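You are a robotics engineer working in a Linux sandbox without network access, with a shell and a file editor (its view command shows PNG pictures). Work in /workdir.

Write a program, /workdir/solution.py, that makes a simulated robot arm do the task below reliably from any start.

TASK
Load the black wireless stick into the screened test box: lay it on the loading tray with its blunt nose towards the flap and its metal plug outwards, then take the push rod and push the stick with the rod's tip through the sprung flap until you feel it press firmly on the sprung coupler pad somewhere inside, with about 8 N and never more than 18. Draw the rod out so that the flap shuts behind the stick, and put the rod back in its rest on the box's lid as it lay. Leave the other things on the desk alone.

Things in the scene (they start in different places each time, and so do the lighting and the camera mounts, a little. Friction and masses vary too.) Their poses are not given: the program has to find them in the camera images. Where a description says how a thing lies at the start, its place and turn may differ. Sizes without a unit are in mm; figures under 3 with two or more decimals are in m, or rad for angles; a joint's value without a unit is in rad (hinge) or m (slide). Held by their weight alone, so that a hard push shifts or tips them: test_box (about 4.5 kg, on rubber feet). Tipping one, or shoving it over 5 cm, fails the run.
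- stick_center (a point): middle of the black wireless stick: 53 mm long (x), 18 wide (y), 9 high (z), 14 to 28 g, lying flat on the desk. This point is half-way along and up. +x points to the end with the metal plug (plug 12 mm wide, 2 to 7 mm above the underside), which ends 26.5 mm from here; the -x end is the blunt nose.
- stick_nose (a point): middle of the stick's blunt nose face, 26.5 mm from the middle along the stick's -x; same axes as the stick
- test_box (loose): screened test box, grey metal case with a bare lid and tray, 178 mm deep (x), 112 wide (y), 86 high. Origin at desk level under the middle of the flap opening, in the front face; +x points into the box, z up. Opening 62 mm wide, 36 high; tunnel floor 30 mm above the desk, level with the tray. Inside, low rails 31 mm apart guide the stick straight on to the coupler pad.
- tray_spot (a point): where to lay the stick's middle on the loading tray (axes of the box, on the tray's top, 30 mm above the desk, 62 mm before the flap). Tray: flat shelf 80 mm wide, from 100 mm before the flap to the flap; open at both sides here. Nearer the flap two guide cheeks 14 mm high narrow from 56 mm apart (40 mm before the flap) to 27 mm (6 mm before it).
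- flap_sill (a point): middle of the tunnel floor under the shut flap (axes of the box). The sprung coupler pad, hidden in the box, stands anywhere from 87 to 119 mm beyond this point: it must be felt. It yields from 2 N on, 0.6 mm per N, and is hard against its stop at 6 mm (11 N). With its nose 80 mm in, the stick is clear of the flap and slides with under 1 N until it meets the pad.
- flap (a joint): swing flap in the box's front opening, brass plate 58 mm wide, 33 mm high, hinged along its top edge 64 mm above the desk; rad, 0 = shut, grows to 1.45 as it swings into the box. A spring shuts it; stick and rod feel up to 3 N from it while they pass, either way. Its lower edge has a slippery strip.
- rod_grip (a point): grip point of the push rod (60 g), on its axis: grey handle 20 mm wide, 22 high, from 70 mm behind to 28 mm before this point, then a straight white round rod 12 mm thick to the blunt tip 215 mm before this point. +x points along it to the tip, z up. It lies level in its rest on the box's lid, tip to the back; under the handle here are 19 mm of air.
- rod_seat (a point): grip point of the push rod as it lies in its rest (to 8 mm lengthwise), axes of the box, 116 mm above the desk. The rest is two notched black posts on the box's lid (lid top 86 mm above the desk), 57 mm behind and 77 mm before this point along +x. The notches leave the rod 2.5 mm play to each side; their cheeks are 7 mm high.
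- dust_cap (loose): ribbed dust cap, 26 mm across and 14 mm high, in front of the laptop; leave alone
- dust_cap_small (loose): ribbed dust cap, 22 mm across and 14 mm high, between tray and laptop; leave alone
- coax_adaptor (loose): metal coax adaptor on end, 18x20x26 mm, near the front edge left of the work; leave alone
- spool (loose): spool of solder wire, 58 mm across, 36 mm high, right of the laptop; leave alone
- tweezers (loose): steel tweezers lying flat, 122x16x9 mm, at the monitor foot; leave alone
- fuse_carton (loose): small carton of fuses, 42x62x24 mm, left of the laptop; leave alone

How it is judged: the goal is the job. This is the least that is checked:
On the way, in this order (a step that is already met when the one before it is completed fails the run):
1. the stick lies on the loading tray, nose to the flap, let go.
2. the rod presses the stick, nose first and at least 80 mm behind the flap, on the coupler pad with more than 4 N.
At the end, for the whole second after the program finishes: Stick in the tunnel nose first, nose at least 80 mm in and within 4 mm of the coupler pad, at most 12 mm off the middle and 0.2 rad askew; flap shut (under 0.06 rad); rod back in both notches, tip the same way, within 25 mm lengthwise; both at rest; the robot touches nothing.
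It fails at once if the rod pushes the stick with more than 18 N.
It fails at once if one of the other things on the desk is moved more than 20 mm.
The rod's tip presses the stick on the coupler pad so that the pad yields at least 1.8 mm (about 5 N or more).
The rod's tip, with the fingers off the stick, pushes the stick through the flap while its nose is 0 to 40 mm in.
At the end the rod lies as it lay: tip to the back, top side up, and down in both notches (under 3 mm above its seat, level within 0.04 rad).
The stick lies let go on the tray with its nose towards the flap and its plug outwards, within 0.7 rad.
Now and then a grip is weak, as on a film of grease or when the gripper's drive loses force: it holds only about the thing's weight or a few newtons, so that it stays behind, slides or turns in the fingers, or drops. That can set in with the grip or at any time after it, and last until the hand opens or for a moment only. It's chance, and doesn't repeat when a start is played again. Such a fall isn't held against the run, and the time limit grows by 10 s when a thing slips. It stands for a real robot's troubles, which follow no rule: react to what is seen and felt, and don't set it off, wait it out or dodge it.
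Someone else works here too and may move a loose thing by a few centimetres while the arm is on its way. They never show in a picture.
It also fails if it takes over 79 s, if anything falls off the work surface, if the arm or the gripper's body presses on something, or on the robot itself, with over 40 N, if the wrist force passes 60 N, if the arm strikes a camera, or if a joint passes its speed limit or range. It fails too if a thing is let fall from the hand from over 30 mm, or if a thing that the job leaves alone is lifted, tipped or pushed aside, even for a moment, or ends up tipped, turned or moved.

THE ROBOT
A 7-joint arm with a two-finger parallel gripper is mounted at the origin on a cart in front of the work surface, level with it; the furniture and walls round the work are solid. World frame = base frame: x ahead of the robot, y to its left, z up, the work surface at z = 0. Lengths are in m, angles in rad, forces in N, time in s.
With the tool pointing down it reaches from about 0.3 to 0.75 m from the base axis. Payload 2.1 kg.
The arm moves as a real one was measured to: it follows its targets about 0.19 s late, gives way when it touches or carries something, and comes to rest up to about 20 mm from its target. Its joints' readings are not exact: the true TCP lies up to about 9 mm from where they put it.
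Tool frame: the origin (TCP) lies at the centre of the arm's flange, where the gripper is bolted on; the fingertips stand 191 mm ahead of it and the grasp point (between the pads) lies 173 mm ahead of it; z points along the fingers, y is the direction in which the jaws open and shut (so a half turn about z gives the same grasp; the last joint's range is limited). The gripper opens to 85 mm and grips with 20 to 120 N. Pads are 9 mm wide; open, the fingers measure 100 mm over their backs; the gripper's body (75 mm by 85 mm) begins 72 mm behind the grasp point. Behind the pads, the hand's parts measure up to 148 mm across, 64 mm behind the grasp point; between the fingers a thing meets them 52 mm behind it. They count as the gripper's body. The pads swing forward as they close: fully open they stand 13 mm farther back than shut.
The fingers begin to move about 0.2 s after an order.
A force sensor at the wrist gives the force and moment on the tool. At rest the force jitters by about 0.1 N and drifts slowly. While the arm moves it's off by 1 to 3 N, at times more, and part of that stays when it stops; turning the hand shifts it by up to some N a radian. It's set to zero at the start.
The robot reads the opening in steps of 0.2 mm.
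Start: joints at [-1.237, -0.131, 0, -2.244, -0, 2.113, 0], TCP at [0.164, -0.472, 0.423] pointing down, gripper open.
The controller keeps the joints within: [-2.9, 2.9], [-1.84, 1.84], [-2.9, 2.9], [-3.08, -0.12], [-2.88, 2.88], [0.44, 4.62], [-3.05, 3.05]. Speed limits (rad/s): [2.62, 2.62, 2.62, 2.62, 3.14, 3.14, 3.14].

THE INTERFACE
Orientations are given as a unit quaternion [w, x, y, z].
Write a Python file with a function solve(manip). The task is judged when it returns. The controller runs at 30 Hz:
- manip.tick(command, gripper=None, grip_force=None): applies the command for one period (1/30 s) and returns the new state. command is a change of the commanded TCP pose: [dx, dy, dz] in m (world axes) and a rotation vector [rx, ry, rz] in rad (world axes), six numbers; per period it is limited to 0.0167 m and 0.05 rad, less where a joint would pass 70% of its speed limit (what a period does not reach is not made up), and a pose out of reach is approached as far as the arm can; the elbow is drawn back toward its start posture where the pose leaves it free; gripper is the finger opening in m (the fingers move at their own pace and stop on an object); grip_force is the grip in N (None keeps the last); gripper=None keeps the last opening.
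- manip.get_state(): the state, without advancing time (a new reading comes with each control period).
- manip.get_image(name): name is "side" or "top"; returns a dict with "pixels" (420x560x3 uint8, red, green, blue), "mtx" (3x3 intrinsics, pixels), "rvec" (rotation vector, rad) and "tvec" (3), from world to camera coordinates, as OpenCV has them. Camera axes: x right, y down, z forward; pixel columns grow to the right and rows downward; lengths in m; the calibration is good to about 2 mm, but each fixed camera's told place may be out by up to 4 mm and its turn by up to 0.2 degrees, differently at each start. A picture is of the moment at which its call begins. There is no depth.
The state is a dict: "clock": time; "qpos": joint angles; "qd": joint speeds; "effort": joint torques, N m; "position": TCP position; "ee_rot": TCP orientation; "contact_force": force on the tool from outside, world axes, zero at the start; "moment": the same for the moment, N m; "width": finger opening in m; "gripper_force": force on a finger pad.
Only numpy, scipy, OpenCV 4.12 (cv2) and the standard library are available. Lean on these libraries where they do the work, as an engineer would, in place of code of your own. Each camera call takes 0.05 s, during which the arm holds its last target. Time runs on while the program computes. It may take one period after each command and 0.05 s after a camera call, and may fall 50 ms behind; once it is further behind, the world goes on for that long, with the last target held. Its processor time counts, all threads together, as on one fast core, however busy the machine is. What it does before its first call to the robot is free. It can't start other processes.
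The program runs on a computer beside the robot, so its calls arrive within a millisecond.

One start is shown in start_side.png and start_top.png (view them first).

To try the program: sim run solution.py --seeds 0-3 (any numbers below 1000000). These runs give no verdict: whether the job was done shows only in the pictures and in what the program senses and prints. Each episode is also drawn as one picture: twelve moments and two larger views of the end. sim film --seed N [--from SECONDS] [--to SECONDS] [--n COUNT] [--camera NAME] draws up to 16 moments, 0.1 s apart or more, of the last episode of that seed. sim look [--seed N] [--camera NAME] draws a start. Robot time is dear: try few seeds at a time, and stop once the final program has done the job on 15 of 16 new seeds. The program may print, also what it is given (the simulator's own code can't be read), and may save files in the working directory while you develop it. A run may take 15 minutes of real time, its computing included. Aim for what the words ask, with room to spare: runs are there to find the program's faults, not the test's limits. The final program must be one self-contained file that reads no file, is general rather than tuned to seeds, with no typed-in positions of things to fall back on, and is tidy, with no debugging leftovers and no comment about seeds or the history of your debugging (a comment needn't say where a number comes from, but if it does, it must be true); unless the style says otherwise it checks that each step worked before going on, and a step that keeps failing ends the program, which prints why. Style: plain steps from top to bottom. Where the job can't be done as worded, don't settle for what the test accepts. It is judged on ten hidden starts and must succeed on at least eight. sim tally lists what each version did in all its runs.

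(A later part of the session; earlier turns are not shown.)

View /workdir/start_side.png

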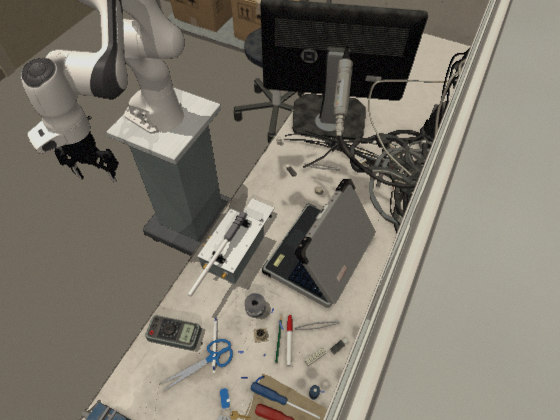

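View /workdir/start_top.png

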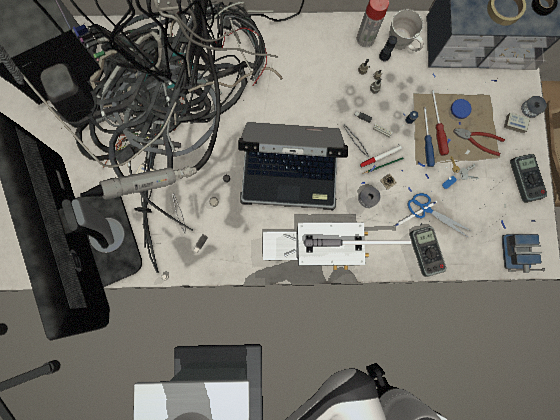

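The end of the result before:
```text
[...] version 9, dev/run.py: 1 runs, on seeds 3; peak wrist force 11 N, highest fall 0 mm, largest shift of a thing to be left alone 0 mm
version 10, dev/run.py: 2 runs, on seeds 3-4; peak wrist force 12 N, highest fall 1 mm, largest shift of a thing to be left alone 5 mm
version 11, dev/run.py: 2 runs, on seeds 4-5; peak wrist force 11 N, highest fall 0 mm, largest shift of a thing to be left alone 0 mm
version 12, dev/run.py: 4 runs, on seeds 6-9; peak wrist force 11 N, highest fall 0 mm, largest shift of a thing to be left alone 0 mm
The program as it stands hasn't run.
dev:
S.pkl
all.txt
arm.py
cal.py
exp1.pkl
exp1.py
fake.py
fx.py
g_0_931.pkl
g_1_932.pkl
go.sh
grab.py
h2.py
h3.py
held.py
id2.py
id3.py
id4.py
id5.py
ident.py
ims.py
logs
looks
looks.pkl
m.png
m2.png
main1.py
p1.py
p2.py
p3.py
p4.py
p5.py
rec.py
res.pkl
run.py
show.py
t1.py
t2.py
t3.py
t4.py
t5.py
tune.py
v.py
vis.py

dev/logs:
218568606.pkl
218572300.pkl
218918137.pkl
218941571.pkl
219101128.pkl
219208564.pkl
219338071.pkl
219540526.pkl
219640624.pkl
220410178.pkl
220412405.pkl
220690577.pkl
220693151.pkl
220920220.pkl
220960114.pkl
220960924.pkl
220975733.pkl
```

```bash
cd /workdir && grep -n -i "left alone\|shift\|seed " dev/all.txt | tail -40; tail -150 dev/all.txt; cat dev/held.py dev/ims.py; cat dev/p5.py
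```

View /workdir/start_top.png

View /workdir/start_side.png

```text
1:seed 1: ran (41.03 s, 0.06 s of it while the program computed)
37:seed 2: ran (42.93 s)
71:seed 1 drawn, picture: /workdir/pics/film_7_1.png
72:seed 2 drawn, picture: /workdir/pics/film_7_2.png
74:seed 1: ran (23.17 s, 0.13 s of it while the program computed)
96:seed 1 drawn, picture: /workdir/pics/film_8_1.png
98:seed 1: ran (24.7 s)
121:seed 1 drawn, picture: /workdir/pics/film_9_1.png
123:seed 3: stopped at 33.92 s: the arm or the gripper's body pressed on something with over 40 N (arm wrist1 on monitor_c0) (33.92 s)
150:seed 3 drawn, picture: /workdir/pics/film_10_3.png
152:seed 3: ran (11.54 s, 0.11 s of it while the program computed)
165:seed 3 drawn, picture: /workdir/pics/film_11_3.png
167:seed 3: ran (36.58 s, 0.21 s of it while the program computed)
194:seed 3 drawn, picture: /workdir/pics/film_12_3.png
196:seed 3: stopped at 79.00 s: out of time (79.0 s, 0.05 s of it while the program computed)
242:seed 4: stopped at 79.00 s: out of time (79.0 s, 0.47 s of it while the program computed)
290:seed 3 drawn, picture: /workdir/pics/film_14_3.png
291:seed 4 drawn, picture: /workdir/pics/film_14_4.png
293:seed 4: ran (48.69 s, 0.16 s of it while the program computed)
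325:seed 5: ran (47.38 s, 0.15 s of it while the program computed)
359:seed 4 drawn, picture: /workdir/pics/film_16_4.png
360:seed 5 drawn, picture: /workdir/pics/film_16_5.png
362:seed 6: ran (50.67 s, 0.23 s of it while the program computed)
394:seed 7: ran (46.35 s, 0.18 s of it while the program computed)
426:seed 8: ran (23.5 s, 0.13 s of it while the program computed)
449:seed 9: ran (54.99 s, 0.19 s of it while the program computed)
485:seed 6 drawn, picture: /workdir/pics/film_20_6.png
486:seed 7 drawn, picture: /workdir/pics/film_20_7.png
487:seed 8 drawn, picture: /workdir/pics/film_20_8.png
488:seed 9 drawn, picture: /workdir/pics/film_20_9.png
    16.5 residual 0.000818962420471039
    16.5 in rest [-0.0004  0.0005  0.      0.0009  0.    ] 0.33497155 [0.0004 0.0005]
    18.4 box check [0.     0.     0.0075] 0.15892956 [0.154]
    19.9 at rod [ 1.3478 -0.7067  0.5868 -0.2451 -0.1101 -0.0628] 0.14719308131452286
    20.4 grip 0.01661 98.84334673432022 [-0.4875 -0.2713  1.0318  0.0435  0.0748  0.0156]
    20.4 held [-0.0003 -0.0006 -0.0001  0.0015 -0.0006 -0.0005]
    23.9 held rod [ 0.0006 -0.0035  0.      0.     -0.0525] 0.19551499 -0.05 [ 0.036  -0.0003  0.      0.      0.0075] 0.21312508 [ 1.0346 -0.9918 -0.7738 -0.3693 -0.1202 -0.0811]
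    26.1 tip touch -0.0027977851785134164 [-0.0946  0.0052]
    31.5 press 0.09474212317523623 7.973369293566202 2.6047930549769793
    35.2 held rod [ 0.0006 -0.0027  0.      0.     -0.0525] 0.21631444 -0.05 [ 0.0008  0.0003  0.      0.     -0.0037] 0.21562459 [ 1.0262 -0.2425 -0.4498 -0.2846 -0.1009 -0.0841]
    37.9 held rod [-0.0044  0.0003  0.      0.     -0.005 ] 0.15647146 -0.0125 [ 0.039  -0.0008  0.      0.      0.015 ] 0.1641799 [ 0.8656 -1.115  -0.1373 -0.3243 -0.0908 -0.0533]
    37.9 box check [-0.0004 -0.0004  0.0112] 0.14963648 [0.1415]
    39.6 seat [-0.0003 -0.0002  0.0056 -0.     -0.     -0.0006] [-0.0968 -0.0672  2.0923  0.156   0.0645  0.0315]
    41.8 seat [ 0.0013  0.0006  0.0054 -0.      0.0012 -0.002 ] [-0.1585 -0.2421  2.226   0.1662  0.0987  0.0537]
    43.4 seat [-0.0028  0.0003 -0.0004 -0.0005  0.0005 -0.0001] [-1.198  -0.0103  5.7213  0.2537  0.3698  0.0723]
    46.0 box [ 0.4995 -0.2628 -1.5748]
    46.0 in rest [-0.0006 -0.0006  0.     -0.0103  0.    ] 0.32149798 [ 0.0002 -0.0012]
    46.0 done
    /workdir/dev/logs/220690577.pkl
seed 4 drawn, picture: /workdir/pics/film_16_4.png
seed 5 drawn, picture: /workdir/pics/film_16_5.png
2 run
seed 6: ran (50.67 s, 0.23 s of it while the program computed)
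  peaks (forces smoothed over 0.04 s; joint_speed as a share of its limit): {'wrist_N': 10.78, 'joint_speed': 0.48}
  printed:
    0.0 box [ 0.5336 -0.3147 -1.5541] [-0.0045 -0.003   0.    ]
    0.0 stick [ 0.4755 -0.1321  2.09  ] 0.0 0.5979275 0.5057771 [-0.1835 -0.0551] -2.63909265358979
    2.7 box check [-0.0004  0.      0.0075] 0.15259112 [0.1489]
    4.7 hand 0.82938886 [-0.0032  0.003   0.    ]
    4.7 bias [-0.0032  0.003  -0.0043]
    6.6 hover 0.42852288 0.26605573 [ 0.4755 -0.1321  0.     -1.0516  0.     -0.    ]
    8.7 desk True [ 0.     -0.0003 -0.0011 -0.0004 -0.0018 -0.0008]
    9.8 grip 0.0151 41.143173229065724 [ 0.0857 -0.0967 -0.1473 -0.0075 -0.0004 -0.0003]
    14.0 box check [0.     0.     0.0037] 0.15838154 [0.1574]
    15.8 laid [ 0.0004 -0.0002  0.0024 -0.0012  0.0012 -0.0021] [-0.0538  0.0004]
    20.8 box [ 0.5336 -0.3147 -1.5541]
    20.8 stick [ 0.5337 -0.2621  1.5925] 0.03 0.6198805 -0.13033026 [-0.0526  0.001 ] -3.1365926535897906
    20.8 residual 0.0005508953936178562
    20.8 in rest [0.0019 0.0007 0.     0.0084 0.    ] 0.28281918 [0.0001 0.0012]
    22.6 box check [-0.0004  0.0004  0.0075] 0.14949158 [0.1464]
    24.0 at rod [ 0.9449 -0.5685 -0.0763 -0.0327 -0.0509 -0.005 ] 0.0
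    24.6 grip 0.01661 98.8778225806891 [-1.2446 -0.2142  1.521   0.0028  0.2976  0.0727]
    24.6 held [-0.0001  0.     -0.0002 -0.0004  0.0002  0.0003]
    28.1 held rod [ 0.     -0.0026  0.     -0.0105  0.0156] 0.2412642 0.015625000000000003 0.2412642 (array([ 0.    , -0.0026,  0.    , -0.0045,  0.    ]), np.float32(0.18109174))
    30.7 tip touch -0.004042551515846975 [-0.0929  0.0063]
    37.5 press 0.12200029262489831 7.695355459113255 2.7678171223697254
    41.6 held rod [ 0.     -0.0028  0.     -0.0075  0.0125] 0.22419065 0.0125 0.22419065 (array([ 0.    , -0.0004,  0.    , -0.021 ,  0.    ]), np.float32(0.19102615))
    44.3 held rod [ 0.      0.0032  0.     -0.009  -0.0312] 0.17617892 -0.03125 0.17617892 (array([ 0.    , -0.0013,  0.    ,  0.024 ,  0.    ]), np.float32(0.07702166))
    44.3 box check [-0.0004 -0.0004  0.0075] 0.14281972 [0.1404]
    46.4 seat [-0.0003 -0.0001 -0.0003  0.     -0.     -0.0006] [-0.9737  0.5851  2.7742  0.2031  0.2988  0.012 ]
    49.2 box [ 0.5336 -0.3147 -1.5536]
    49.2 in rest [0.0024 0.0009 0.     0.0066 0.    ] 0.27127314 [0.0005 0.0014]
    49.2 done
    /workdir/dev/logs/220960114.pkl
seed 7: ran (46.35 s, 0.18 s of it while the program computed)
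  peaks (forces smoothed over 0.04 s; joint_speed as a share of its limit): {'wrist_N': 10.73, 'joint_speed': 0.49}
  printed:
    0.0 box [ 0.4973 -0.3782 -1.5786] [0.003  0.0011 0.    ]
    0.0 stick [ 0.529  -0.1733  0.3675] 0.0 0.61623895 -0.61499226 [-0.2052  0.0301] 1.9460926535897958
    2.5 box check [0. 0. 0.] 0.18486102 [0.1849]
    4.5 hand 0.61502814 [-0.0002  0.004   0.    ]
    4.5 bias [-0.0002  0.004  -0.0044]
    7.4 hover 0.5767621 0.41970384 [ 0.529  -0.1733  0.     -2.7741  0.     -0.    ]
    9.4 desk True [-0.0002 -0.0001 -0.0005  0.0009 -0.0005  0.0002]
    10.7 grip 0.015251 41.27285929156642 [-0.2346  0.2662 -0.3037  0.0143  0.0051 -0.0082]
    13.3 box check [ 0.     -0.0011  0.    ] 0.17811066 [0.1757]
    15.0 laid [ 0.0004 -0.0007  0.0018 -0.0009 -0.0014  0.0023] [-0.0533  0.0005]
    17.6 box [ 0.4973 -0.3782 -1.5786]
    17.6 stick [ 0.4973 -0.3207  1.53  ] 0.03 0.6008867 -0.22781312 [-0.0575 -0.0004] 3.1085926535897963
    17.6 residual -0.000861561013677396
    17.6 in rest [ 0.0056  0.0005  0.     -0.0066  0.    ] 0.40256247 [0.0009 0.    ]
    19.2 box check [0.     0.0009 0.0037] 0.12794843 [0.1336]
    20.6 at rod [ 0.3036 -0.6991  0.457  -0.0308 -0.0222 -0.0058] 0.0
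    21.2 grip 0.01661 98.94616010573372 [-0.3203  0.0669  1.2063  0.1032  0.0849  0.0619]
    21.2 held [ 0.0001  0.0001 -0.0001  0.0002 -0.0004  0.    ]
    24.7 held rod [ 0.     -0.0009  0.     -0.033   0.0969] 0.24954149 0.10312500000000001 0.24921307 (array([ 0.    , -0.0028,  0.    , -0.024 ,  0.    ]), np.float32(0.2456906))
    27.0 tip touch 0.019566822535384554 [-0.0957  0.008 ]
    32.7 press 0.09934786128234652 7.961653470897456 2.368063957520301
    36.5 held rod [ 0.     -0.0023  0.     -0.0285  0.0188] 0.26882607 0.018750000000000003 0.26882607 (array([ 0.    , -0.0023,  0.    , -0.027 ,  0.    ]), np.float32(0.2713175))
    39.2 held rod [ 0.      0.0043  0.     -0.0315  0.0188] 0.20720722 0.018750000000000003 0.20720722 (array([ 0.    ,  0.0058,  0.    , -0.0405,  0.    ]), np.float32(0.13904127))
    39.2 box check [0. 0. 0.] 0.14233851 [0.1423]
    42.3 seat [-0.0005  0.0002  0.0037 -0.0002  0.0006 -0.001 ] [-0.8638  1.0202  3.7932  0.1341  0.1714 -0.0324]
    44.9 box [ 0.4973 -0.378  -1.5778]
    44.9 in rest [ 0.0034  0.0014  0.     -0.0197  0.    ] 0.40102 [0.0028 0.0001]
    44.9 done
    /workdir/dev/logs/220960924.pkl
seed 8: ran (23.5 s, 0.13 s of it while the program computed)
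  peaks (forces smoothed over 0.04 s; joint_speed as a share of its limit): {'wrist_N': 9.41, 'joint_speed': 0.42}; upsets: ['stick was moved 16 mm at 2.2 s']
  printed:
    0.0 box [ 0.5059 -0.2519 -1.4588] [-0.0026  0.0056  0.    ]
    0.0 stick [ 0.4808 -0.055   0.48  ] 0.0 0.5382886 0.5725062 [-0.1985 -0.003 ] 1.9388426535897958
    2.7 box check [0.     0.0004 0.0037] 0.15431324 [0.1537]
    4.7 hand 0.4552503 [-0.0043  0.0025  0.    ]
    4.7 bias [-0.0043  0.0025 -0.0039]
    7.4 hover 0.4698469 -0.2845412 [ 0.4808 -0.055   0.      0.48    0.     -0.    ]
    7.4 stick: the stick has been moved; looking again
    9.8 box [ 0.5059 -0.2519 -1.4588]
    9.8 stick [ 0.49   -0.0416  0.4625] 0.0 0.5450362 0.6187801 [-0.2108  0.0077] 1.9213426535897957
    11.4 hover 0.48916203 0.4204435 [ 0.49   -0.0416  0.      0.4625  0.     -0.    ]
    13.5 desk True [-0.0003  0.0002 -0.0006 -0.0001  0.0007  0.0001]
    14.6 grip 0.015251 41.1525270819584 [-0.0164 -0.4041 -0.4828 -0.0113 -0.0002 -0.0067]
    18.1 box check [ 0.0004  0.0007 -0.0037] 0.16143383 [0.1602]
    19.5 laid [ 0.0002 -0.0003  0.0057  0.0006 -0.0006  0.0015] [-0.0537  0.0002]
    22.0 box [ 0.5058 -0.2519 -1.4596]
    22.0 stick [ 0.4993 -0.1995  1.6775] 0.03 0.55189323 -0.06517066 [-0.0528 -0.0006] 3.1370926535897965
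    22.0 residual -0.0009127661679689857
    22.0 in rest [ 0.015   0.0001  0.     -0.0028  0.    ] 0.2661345 [ 0.0003 -0.0001]
    22.0 stopped: the rod is not in its rest
    /workdir/dev/logs/220920220.pkl
seed 9: ran (54.99 s, 0.19 s of it while the program computed)
  peaks (forces smoothed over 0.04 s; joint_speed as a share of its limit): {'wrist_N': 11.39, 'joint_speed': 0.55}; upsets: ['stick was moved 22 mm at 5.9 s']
  printed:
    0.0 box [ 0.5303 -0.3345 -1.4611] [0.0062 0.0013 0.    ]
    0.0 stick [0.4791 0.0064 2.3675] 0.0 0.48840144 0.643201 [-0.3444 -0.0135] -2.454592653589791
    2.6 box check [-0.0004 -0.0007  0.0075] 0.1320845 [0.1287]
    4.7 hand 0.5735135 [0.0012 0.0048 0.    ]
    4.7 bias [ 0.0012  0.0048 -0.0044]
    7.0 hover 0.20692745 -0.23391621 [ 0.4791  0.0064  0.     -0.7741  0.     -0.    ]
    7.0 stick: the stick has been moved; looking again
    9.5 box [ 0.5303 -0.3345 -1.4611]
    9.5 stick [ 0.4605 -0.0045  2.355 ] 0.0 0.5366094 0.60411215 [-0.3356 -0.0332] -2.4670926535897904
    11.1 hover 0.17075488 0.10343799 [ 0.4605 -0.0045  0.     -0.7866  0.     -0.    ]
    13.2 desk True [-0.0002  0.0001 -0.0015 -0.0008  0.     -0.0008]
    14.2 grip 0.015251 41.0987710574409 [ 0.1435 -0.0498 -0.1628 -0.0076 -0.0046 -0.0074]
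    18.2 box check [-0.0004  0.0004  0.0075] 0.14656217 [0.1439]
    19.8 laid [-0.0005 -0.0003  0.0024 -0.0011  0.0002  0.    ] [-0.0537 -0.0005]
    24.9 box [ 0.5303 -0.3345 -1.4616]
    24.9 stick [ 0.5237 -0.2797  1.66  ] 0.03 0.6009249 -0.21392484 [-0.0552 -0.0005] 3.121592653589796
    24.9 residual -9.480727758752645e-06
    24.9 in rest [ 0.0066 -0.0001  0.      0.0047  0.    ] 0.34642 [-0.0004  0.0002]
    26.6 box check [-0.0004 -0.0004  0.0075] 0.124332316 [0.1202]
    28.0 at rod [-0.5417 -0.6369 -0.0762 -0.0063 -0.0274  0.0006] 0.0
    28.6 grip 0.01661 98.97762404027162 [-1.4878  0.226   1.8963  0.061   0.5432  0.1582]
    28.6 held [-0.0003 -0.0002 -0.0002 -0.0005 -0.0002  0.0002]
    32.1 held rod [ 0.     -0.0024  0.     -0.0015 -0.0406] 0.20587762 -0.040625 0.20587762 (array([ 0.    , -0.0002,  0.    , -0.012 ,  0.    ]), np.float32(0.17868318))
    34.3 tip touch -0.00445296810205649 [-0.0942  0.0026]
    40.7 press 0.11361696176209471 7.97577797756413 3.1645173817001617
    44.6 held rod [ 0.     -0.0026  0.     -0.0015 -0.0438] 0.18715286 -0.043750000000000004 0.18715286 (array([ 0.    , -0.0004,  0.    , -0.012 ,  0.    ]), np.float32(0.18739137))
    47.4 held rod [ 0.      0.0041  0.     -0.009   0.0031] 0.16078731 0.003125 0.16078731 (array([ 0.    ,  0.0058,  0.    , -0.0225,  0.    ]), np.float32(0.06696355))
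    47.4 box check [-0.0004 -0.0004  0.0075] 0.12381798 [0.1195]
    50.7 seat [-0.0005 -0.0001 -0.0002  0.0001  0.0002 -0.001 ] [-1.0637  0.5299  4.7244  0.1887  0.2649  0.0277]
    53.5 box [ 0.5303 -0.3345 -1.4608]
    53.5 in rest [ 0.003   0.0018  0.     -0.0009  0.    ] 0.32276723 [0.0018 0.0017]
    53.5 done
    /workdir/dev/logs/220975733.pkl
seed 6 drawn, picture: /workdir/pics/film_20_6.png
seed 7 drawn, picture: /workdir/pics/film_20_7.png
seed 8 drawn, picture: /workdir/pics/film_20_8.png
seed 9 drawn, picture: /workdir/pics/film_20_9.png
4 run
import sys,os,glob,pickle;sys.path.insert(0,'.');sys.path.insert(0,'dev')
import solution as S
from solution import *
S.print=lambda *a:None
np.set_printoptions(precision=4,suppress=True,linewidth=200)
class M:
    def __init__(s,I):s.I=I;s.k=0
    def get_image(s,n):s.k+=1;return s.I[s.k-1]
def pose_of(s):
    R=Rot.from_quat(s['ee_rot'],scalar_first=True);return np.r_[s['position']+R.apply(s['point'])+s['bias'],(R*Rot.from_quat(s['mount'])).as_euler('ZYX')]
def crop(v,rod,sc=.0005):
    a=heading(rod);n=np.cross(a,rod[:3]-.14*a-v.eye);n/=np.linalg.norm(n);x,y=np.meshgrid(np.arange(-.30,.04,sc),np.arange(-.035,.035,sc))
    m=np.ascontiguousarray((np.exp(v.read(rod[:3]+x[...,None]*a+y[...,None]*n,True))-15).clip(0,255).astype(np.uint8)[...,::-1]);c=m.shape[0]//2
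    for b in(0,.06,.12,.187,.285):
        X=int((.3-b)/sc)
        for k in(-1,1):cv2.line(m,(X,c+k*int(.006/sc)),(X,c+k*int(.016/sc)),(0,0,255))
    return m
if __name__=='__main__':
  o=[]
  for f in sys.argv[1:]:
    L,I=pickle.load(open(f'dev/logs/{f}.pkl','rb'));m=M(I);sc=Scene(m)
    while m.k<len(I):
        sc.look();s=I[m.k-1]['s']
        if s['point'][0]>.1 and s['width']<.025:
            rod=pose_of(s);c,v=fit_rod([sc.top,sc.side],rod,[2.5*MM,2*MM,0,0,.015],[2,3,0,0,2],4);print(f,s['clock'],c,v)
            o.append(np.hstack([crop(w,shifted(rod,c)[0]) for w in(sc.top,sc.side)]))
  cv2.imwrite('dev/m.png',np.vstack(o))
import sys,os;sys.path.insert(0,'dev')
from v import *
fs=sorted(glob.glob('dev/logs/*.pkl'),key=os.path.getmtime);a=sys.argv[1]
L,I=pickle.load(open(fs[int(a)] if a[0]=='-' else f'dev/logs/{a}.pkl','rb'))
t0,t1=float(sys.argv[2]),float(sys.argv[3]);o=[]
for a,b in zip(I[::2],I[1::2]):
    if t0<=a['s']['clock']<=t1:
        m=np.hstack([cv2.resize(a['pixels'][170:310,120:460,::-1],None,fx=3.5,fy=3.5,interpolation=cv2.INTER_CUBIC),cv2.resize(b['pixels'][110:320,150:370,::-1],(513,490),interpolation=cv2.INTER_CUBIC)])
        cv2.putText(m,'%.1f'%a['s']['clock'],(5,25),0,.9,(0,255,255),2);o.append(m)
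cv2.imwrite('dev/m.png',np.vstack(o[:5]))
import sys,time,pickle;sys.path.insert(0,'.')
import solution as S, numpy as np
from solution import *
S.print=lambda *a:None
np.set_printoptions(precision=3,suppress=True,linewidth=200)
D=pickle.load(open('dev/looks.pkl','rb'));res=pickle.load(open('dev/res.pkl','rb'))
truth='RRRLLRLRLL'+'LRRRLRLRLR'+'RRRRRRLLRL'+'RLLLRLLRLR'+'RLRRRLLRRL'+'LLRLLRLRRL'
class M:
    def get_image(s,n):return s.d[n]
m=M();E=[];R=[]
for s in range(60):
    m.d=D[s];t=time.process_time();sc=Scene(m);b,z=sc.find_stick()[:2];t1=time.process_time()
    p=res[s][2]+[0,0,np.pi*(truth[s]=='R')];ev=plug_behind(sc.top,sc.side,b,z,sc.metal);E.append(ev)
    if abs(wrap(b[2]-p[2]))>.15 or abs(b-p)[:2].max()>.002 or z:print('BAD',s,b,p)
    if sc.box_moved():print('moved',s)
    t2=time.process_time()
    c,v=fit_rod([sc.top,sc.side],sc.at(.301,0,.116),[3*MM,1*MM,2*MM,.01,.02],[4,2,2,1,1]);R.append(np.r_[c*1e3,v]);t3=time.process_time()
print(np.sort(E)[:6],np.argsort(E)[:6],t1-t,t2-t1,t3-t2);R=np.array(R);print(R.mean(0),R.std(0),R.min(0),R.max(0),sep='\n')
```

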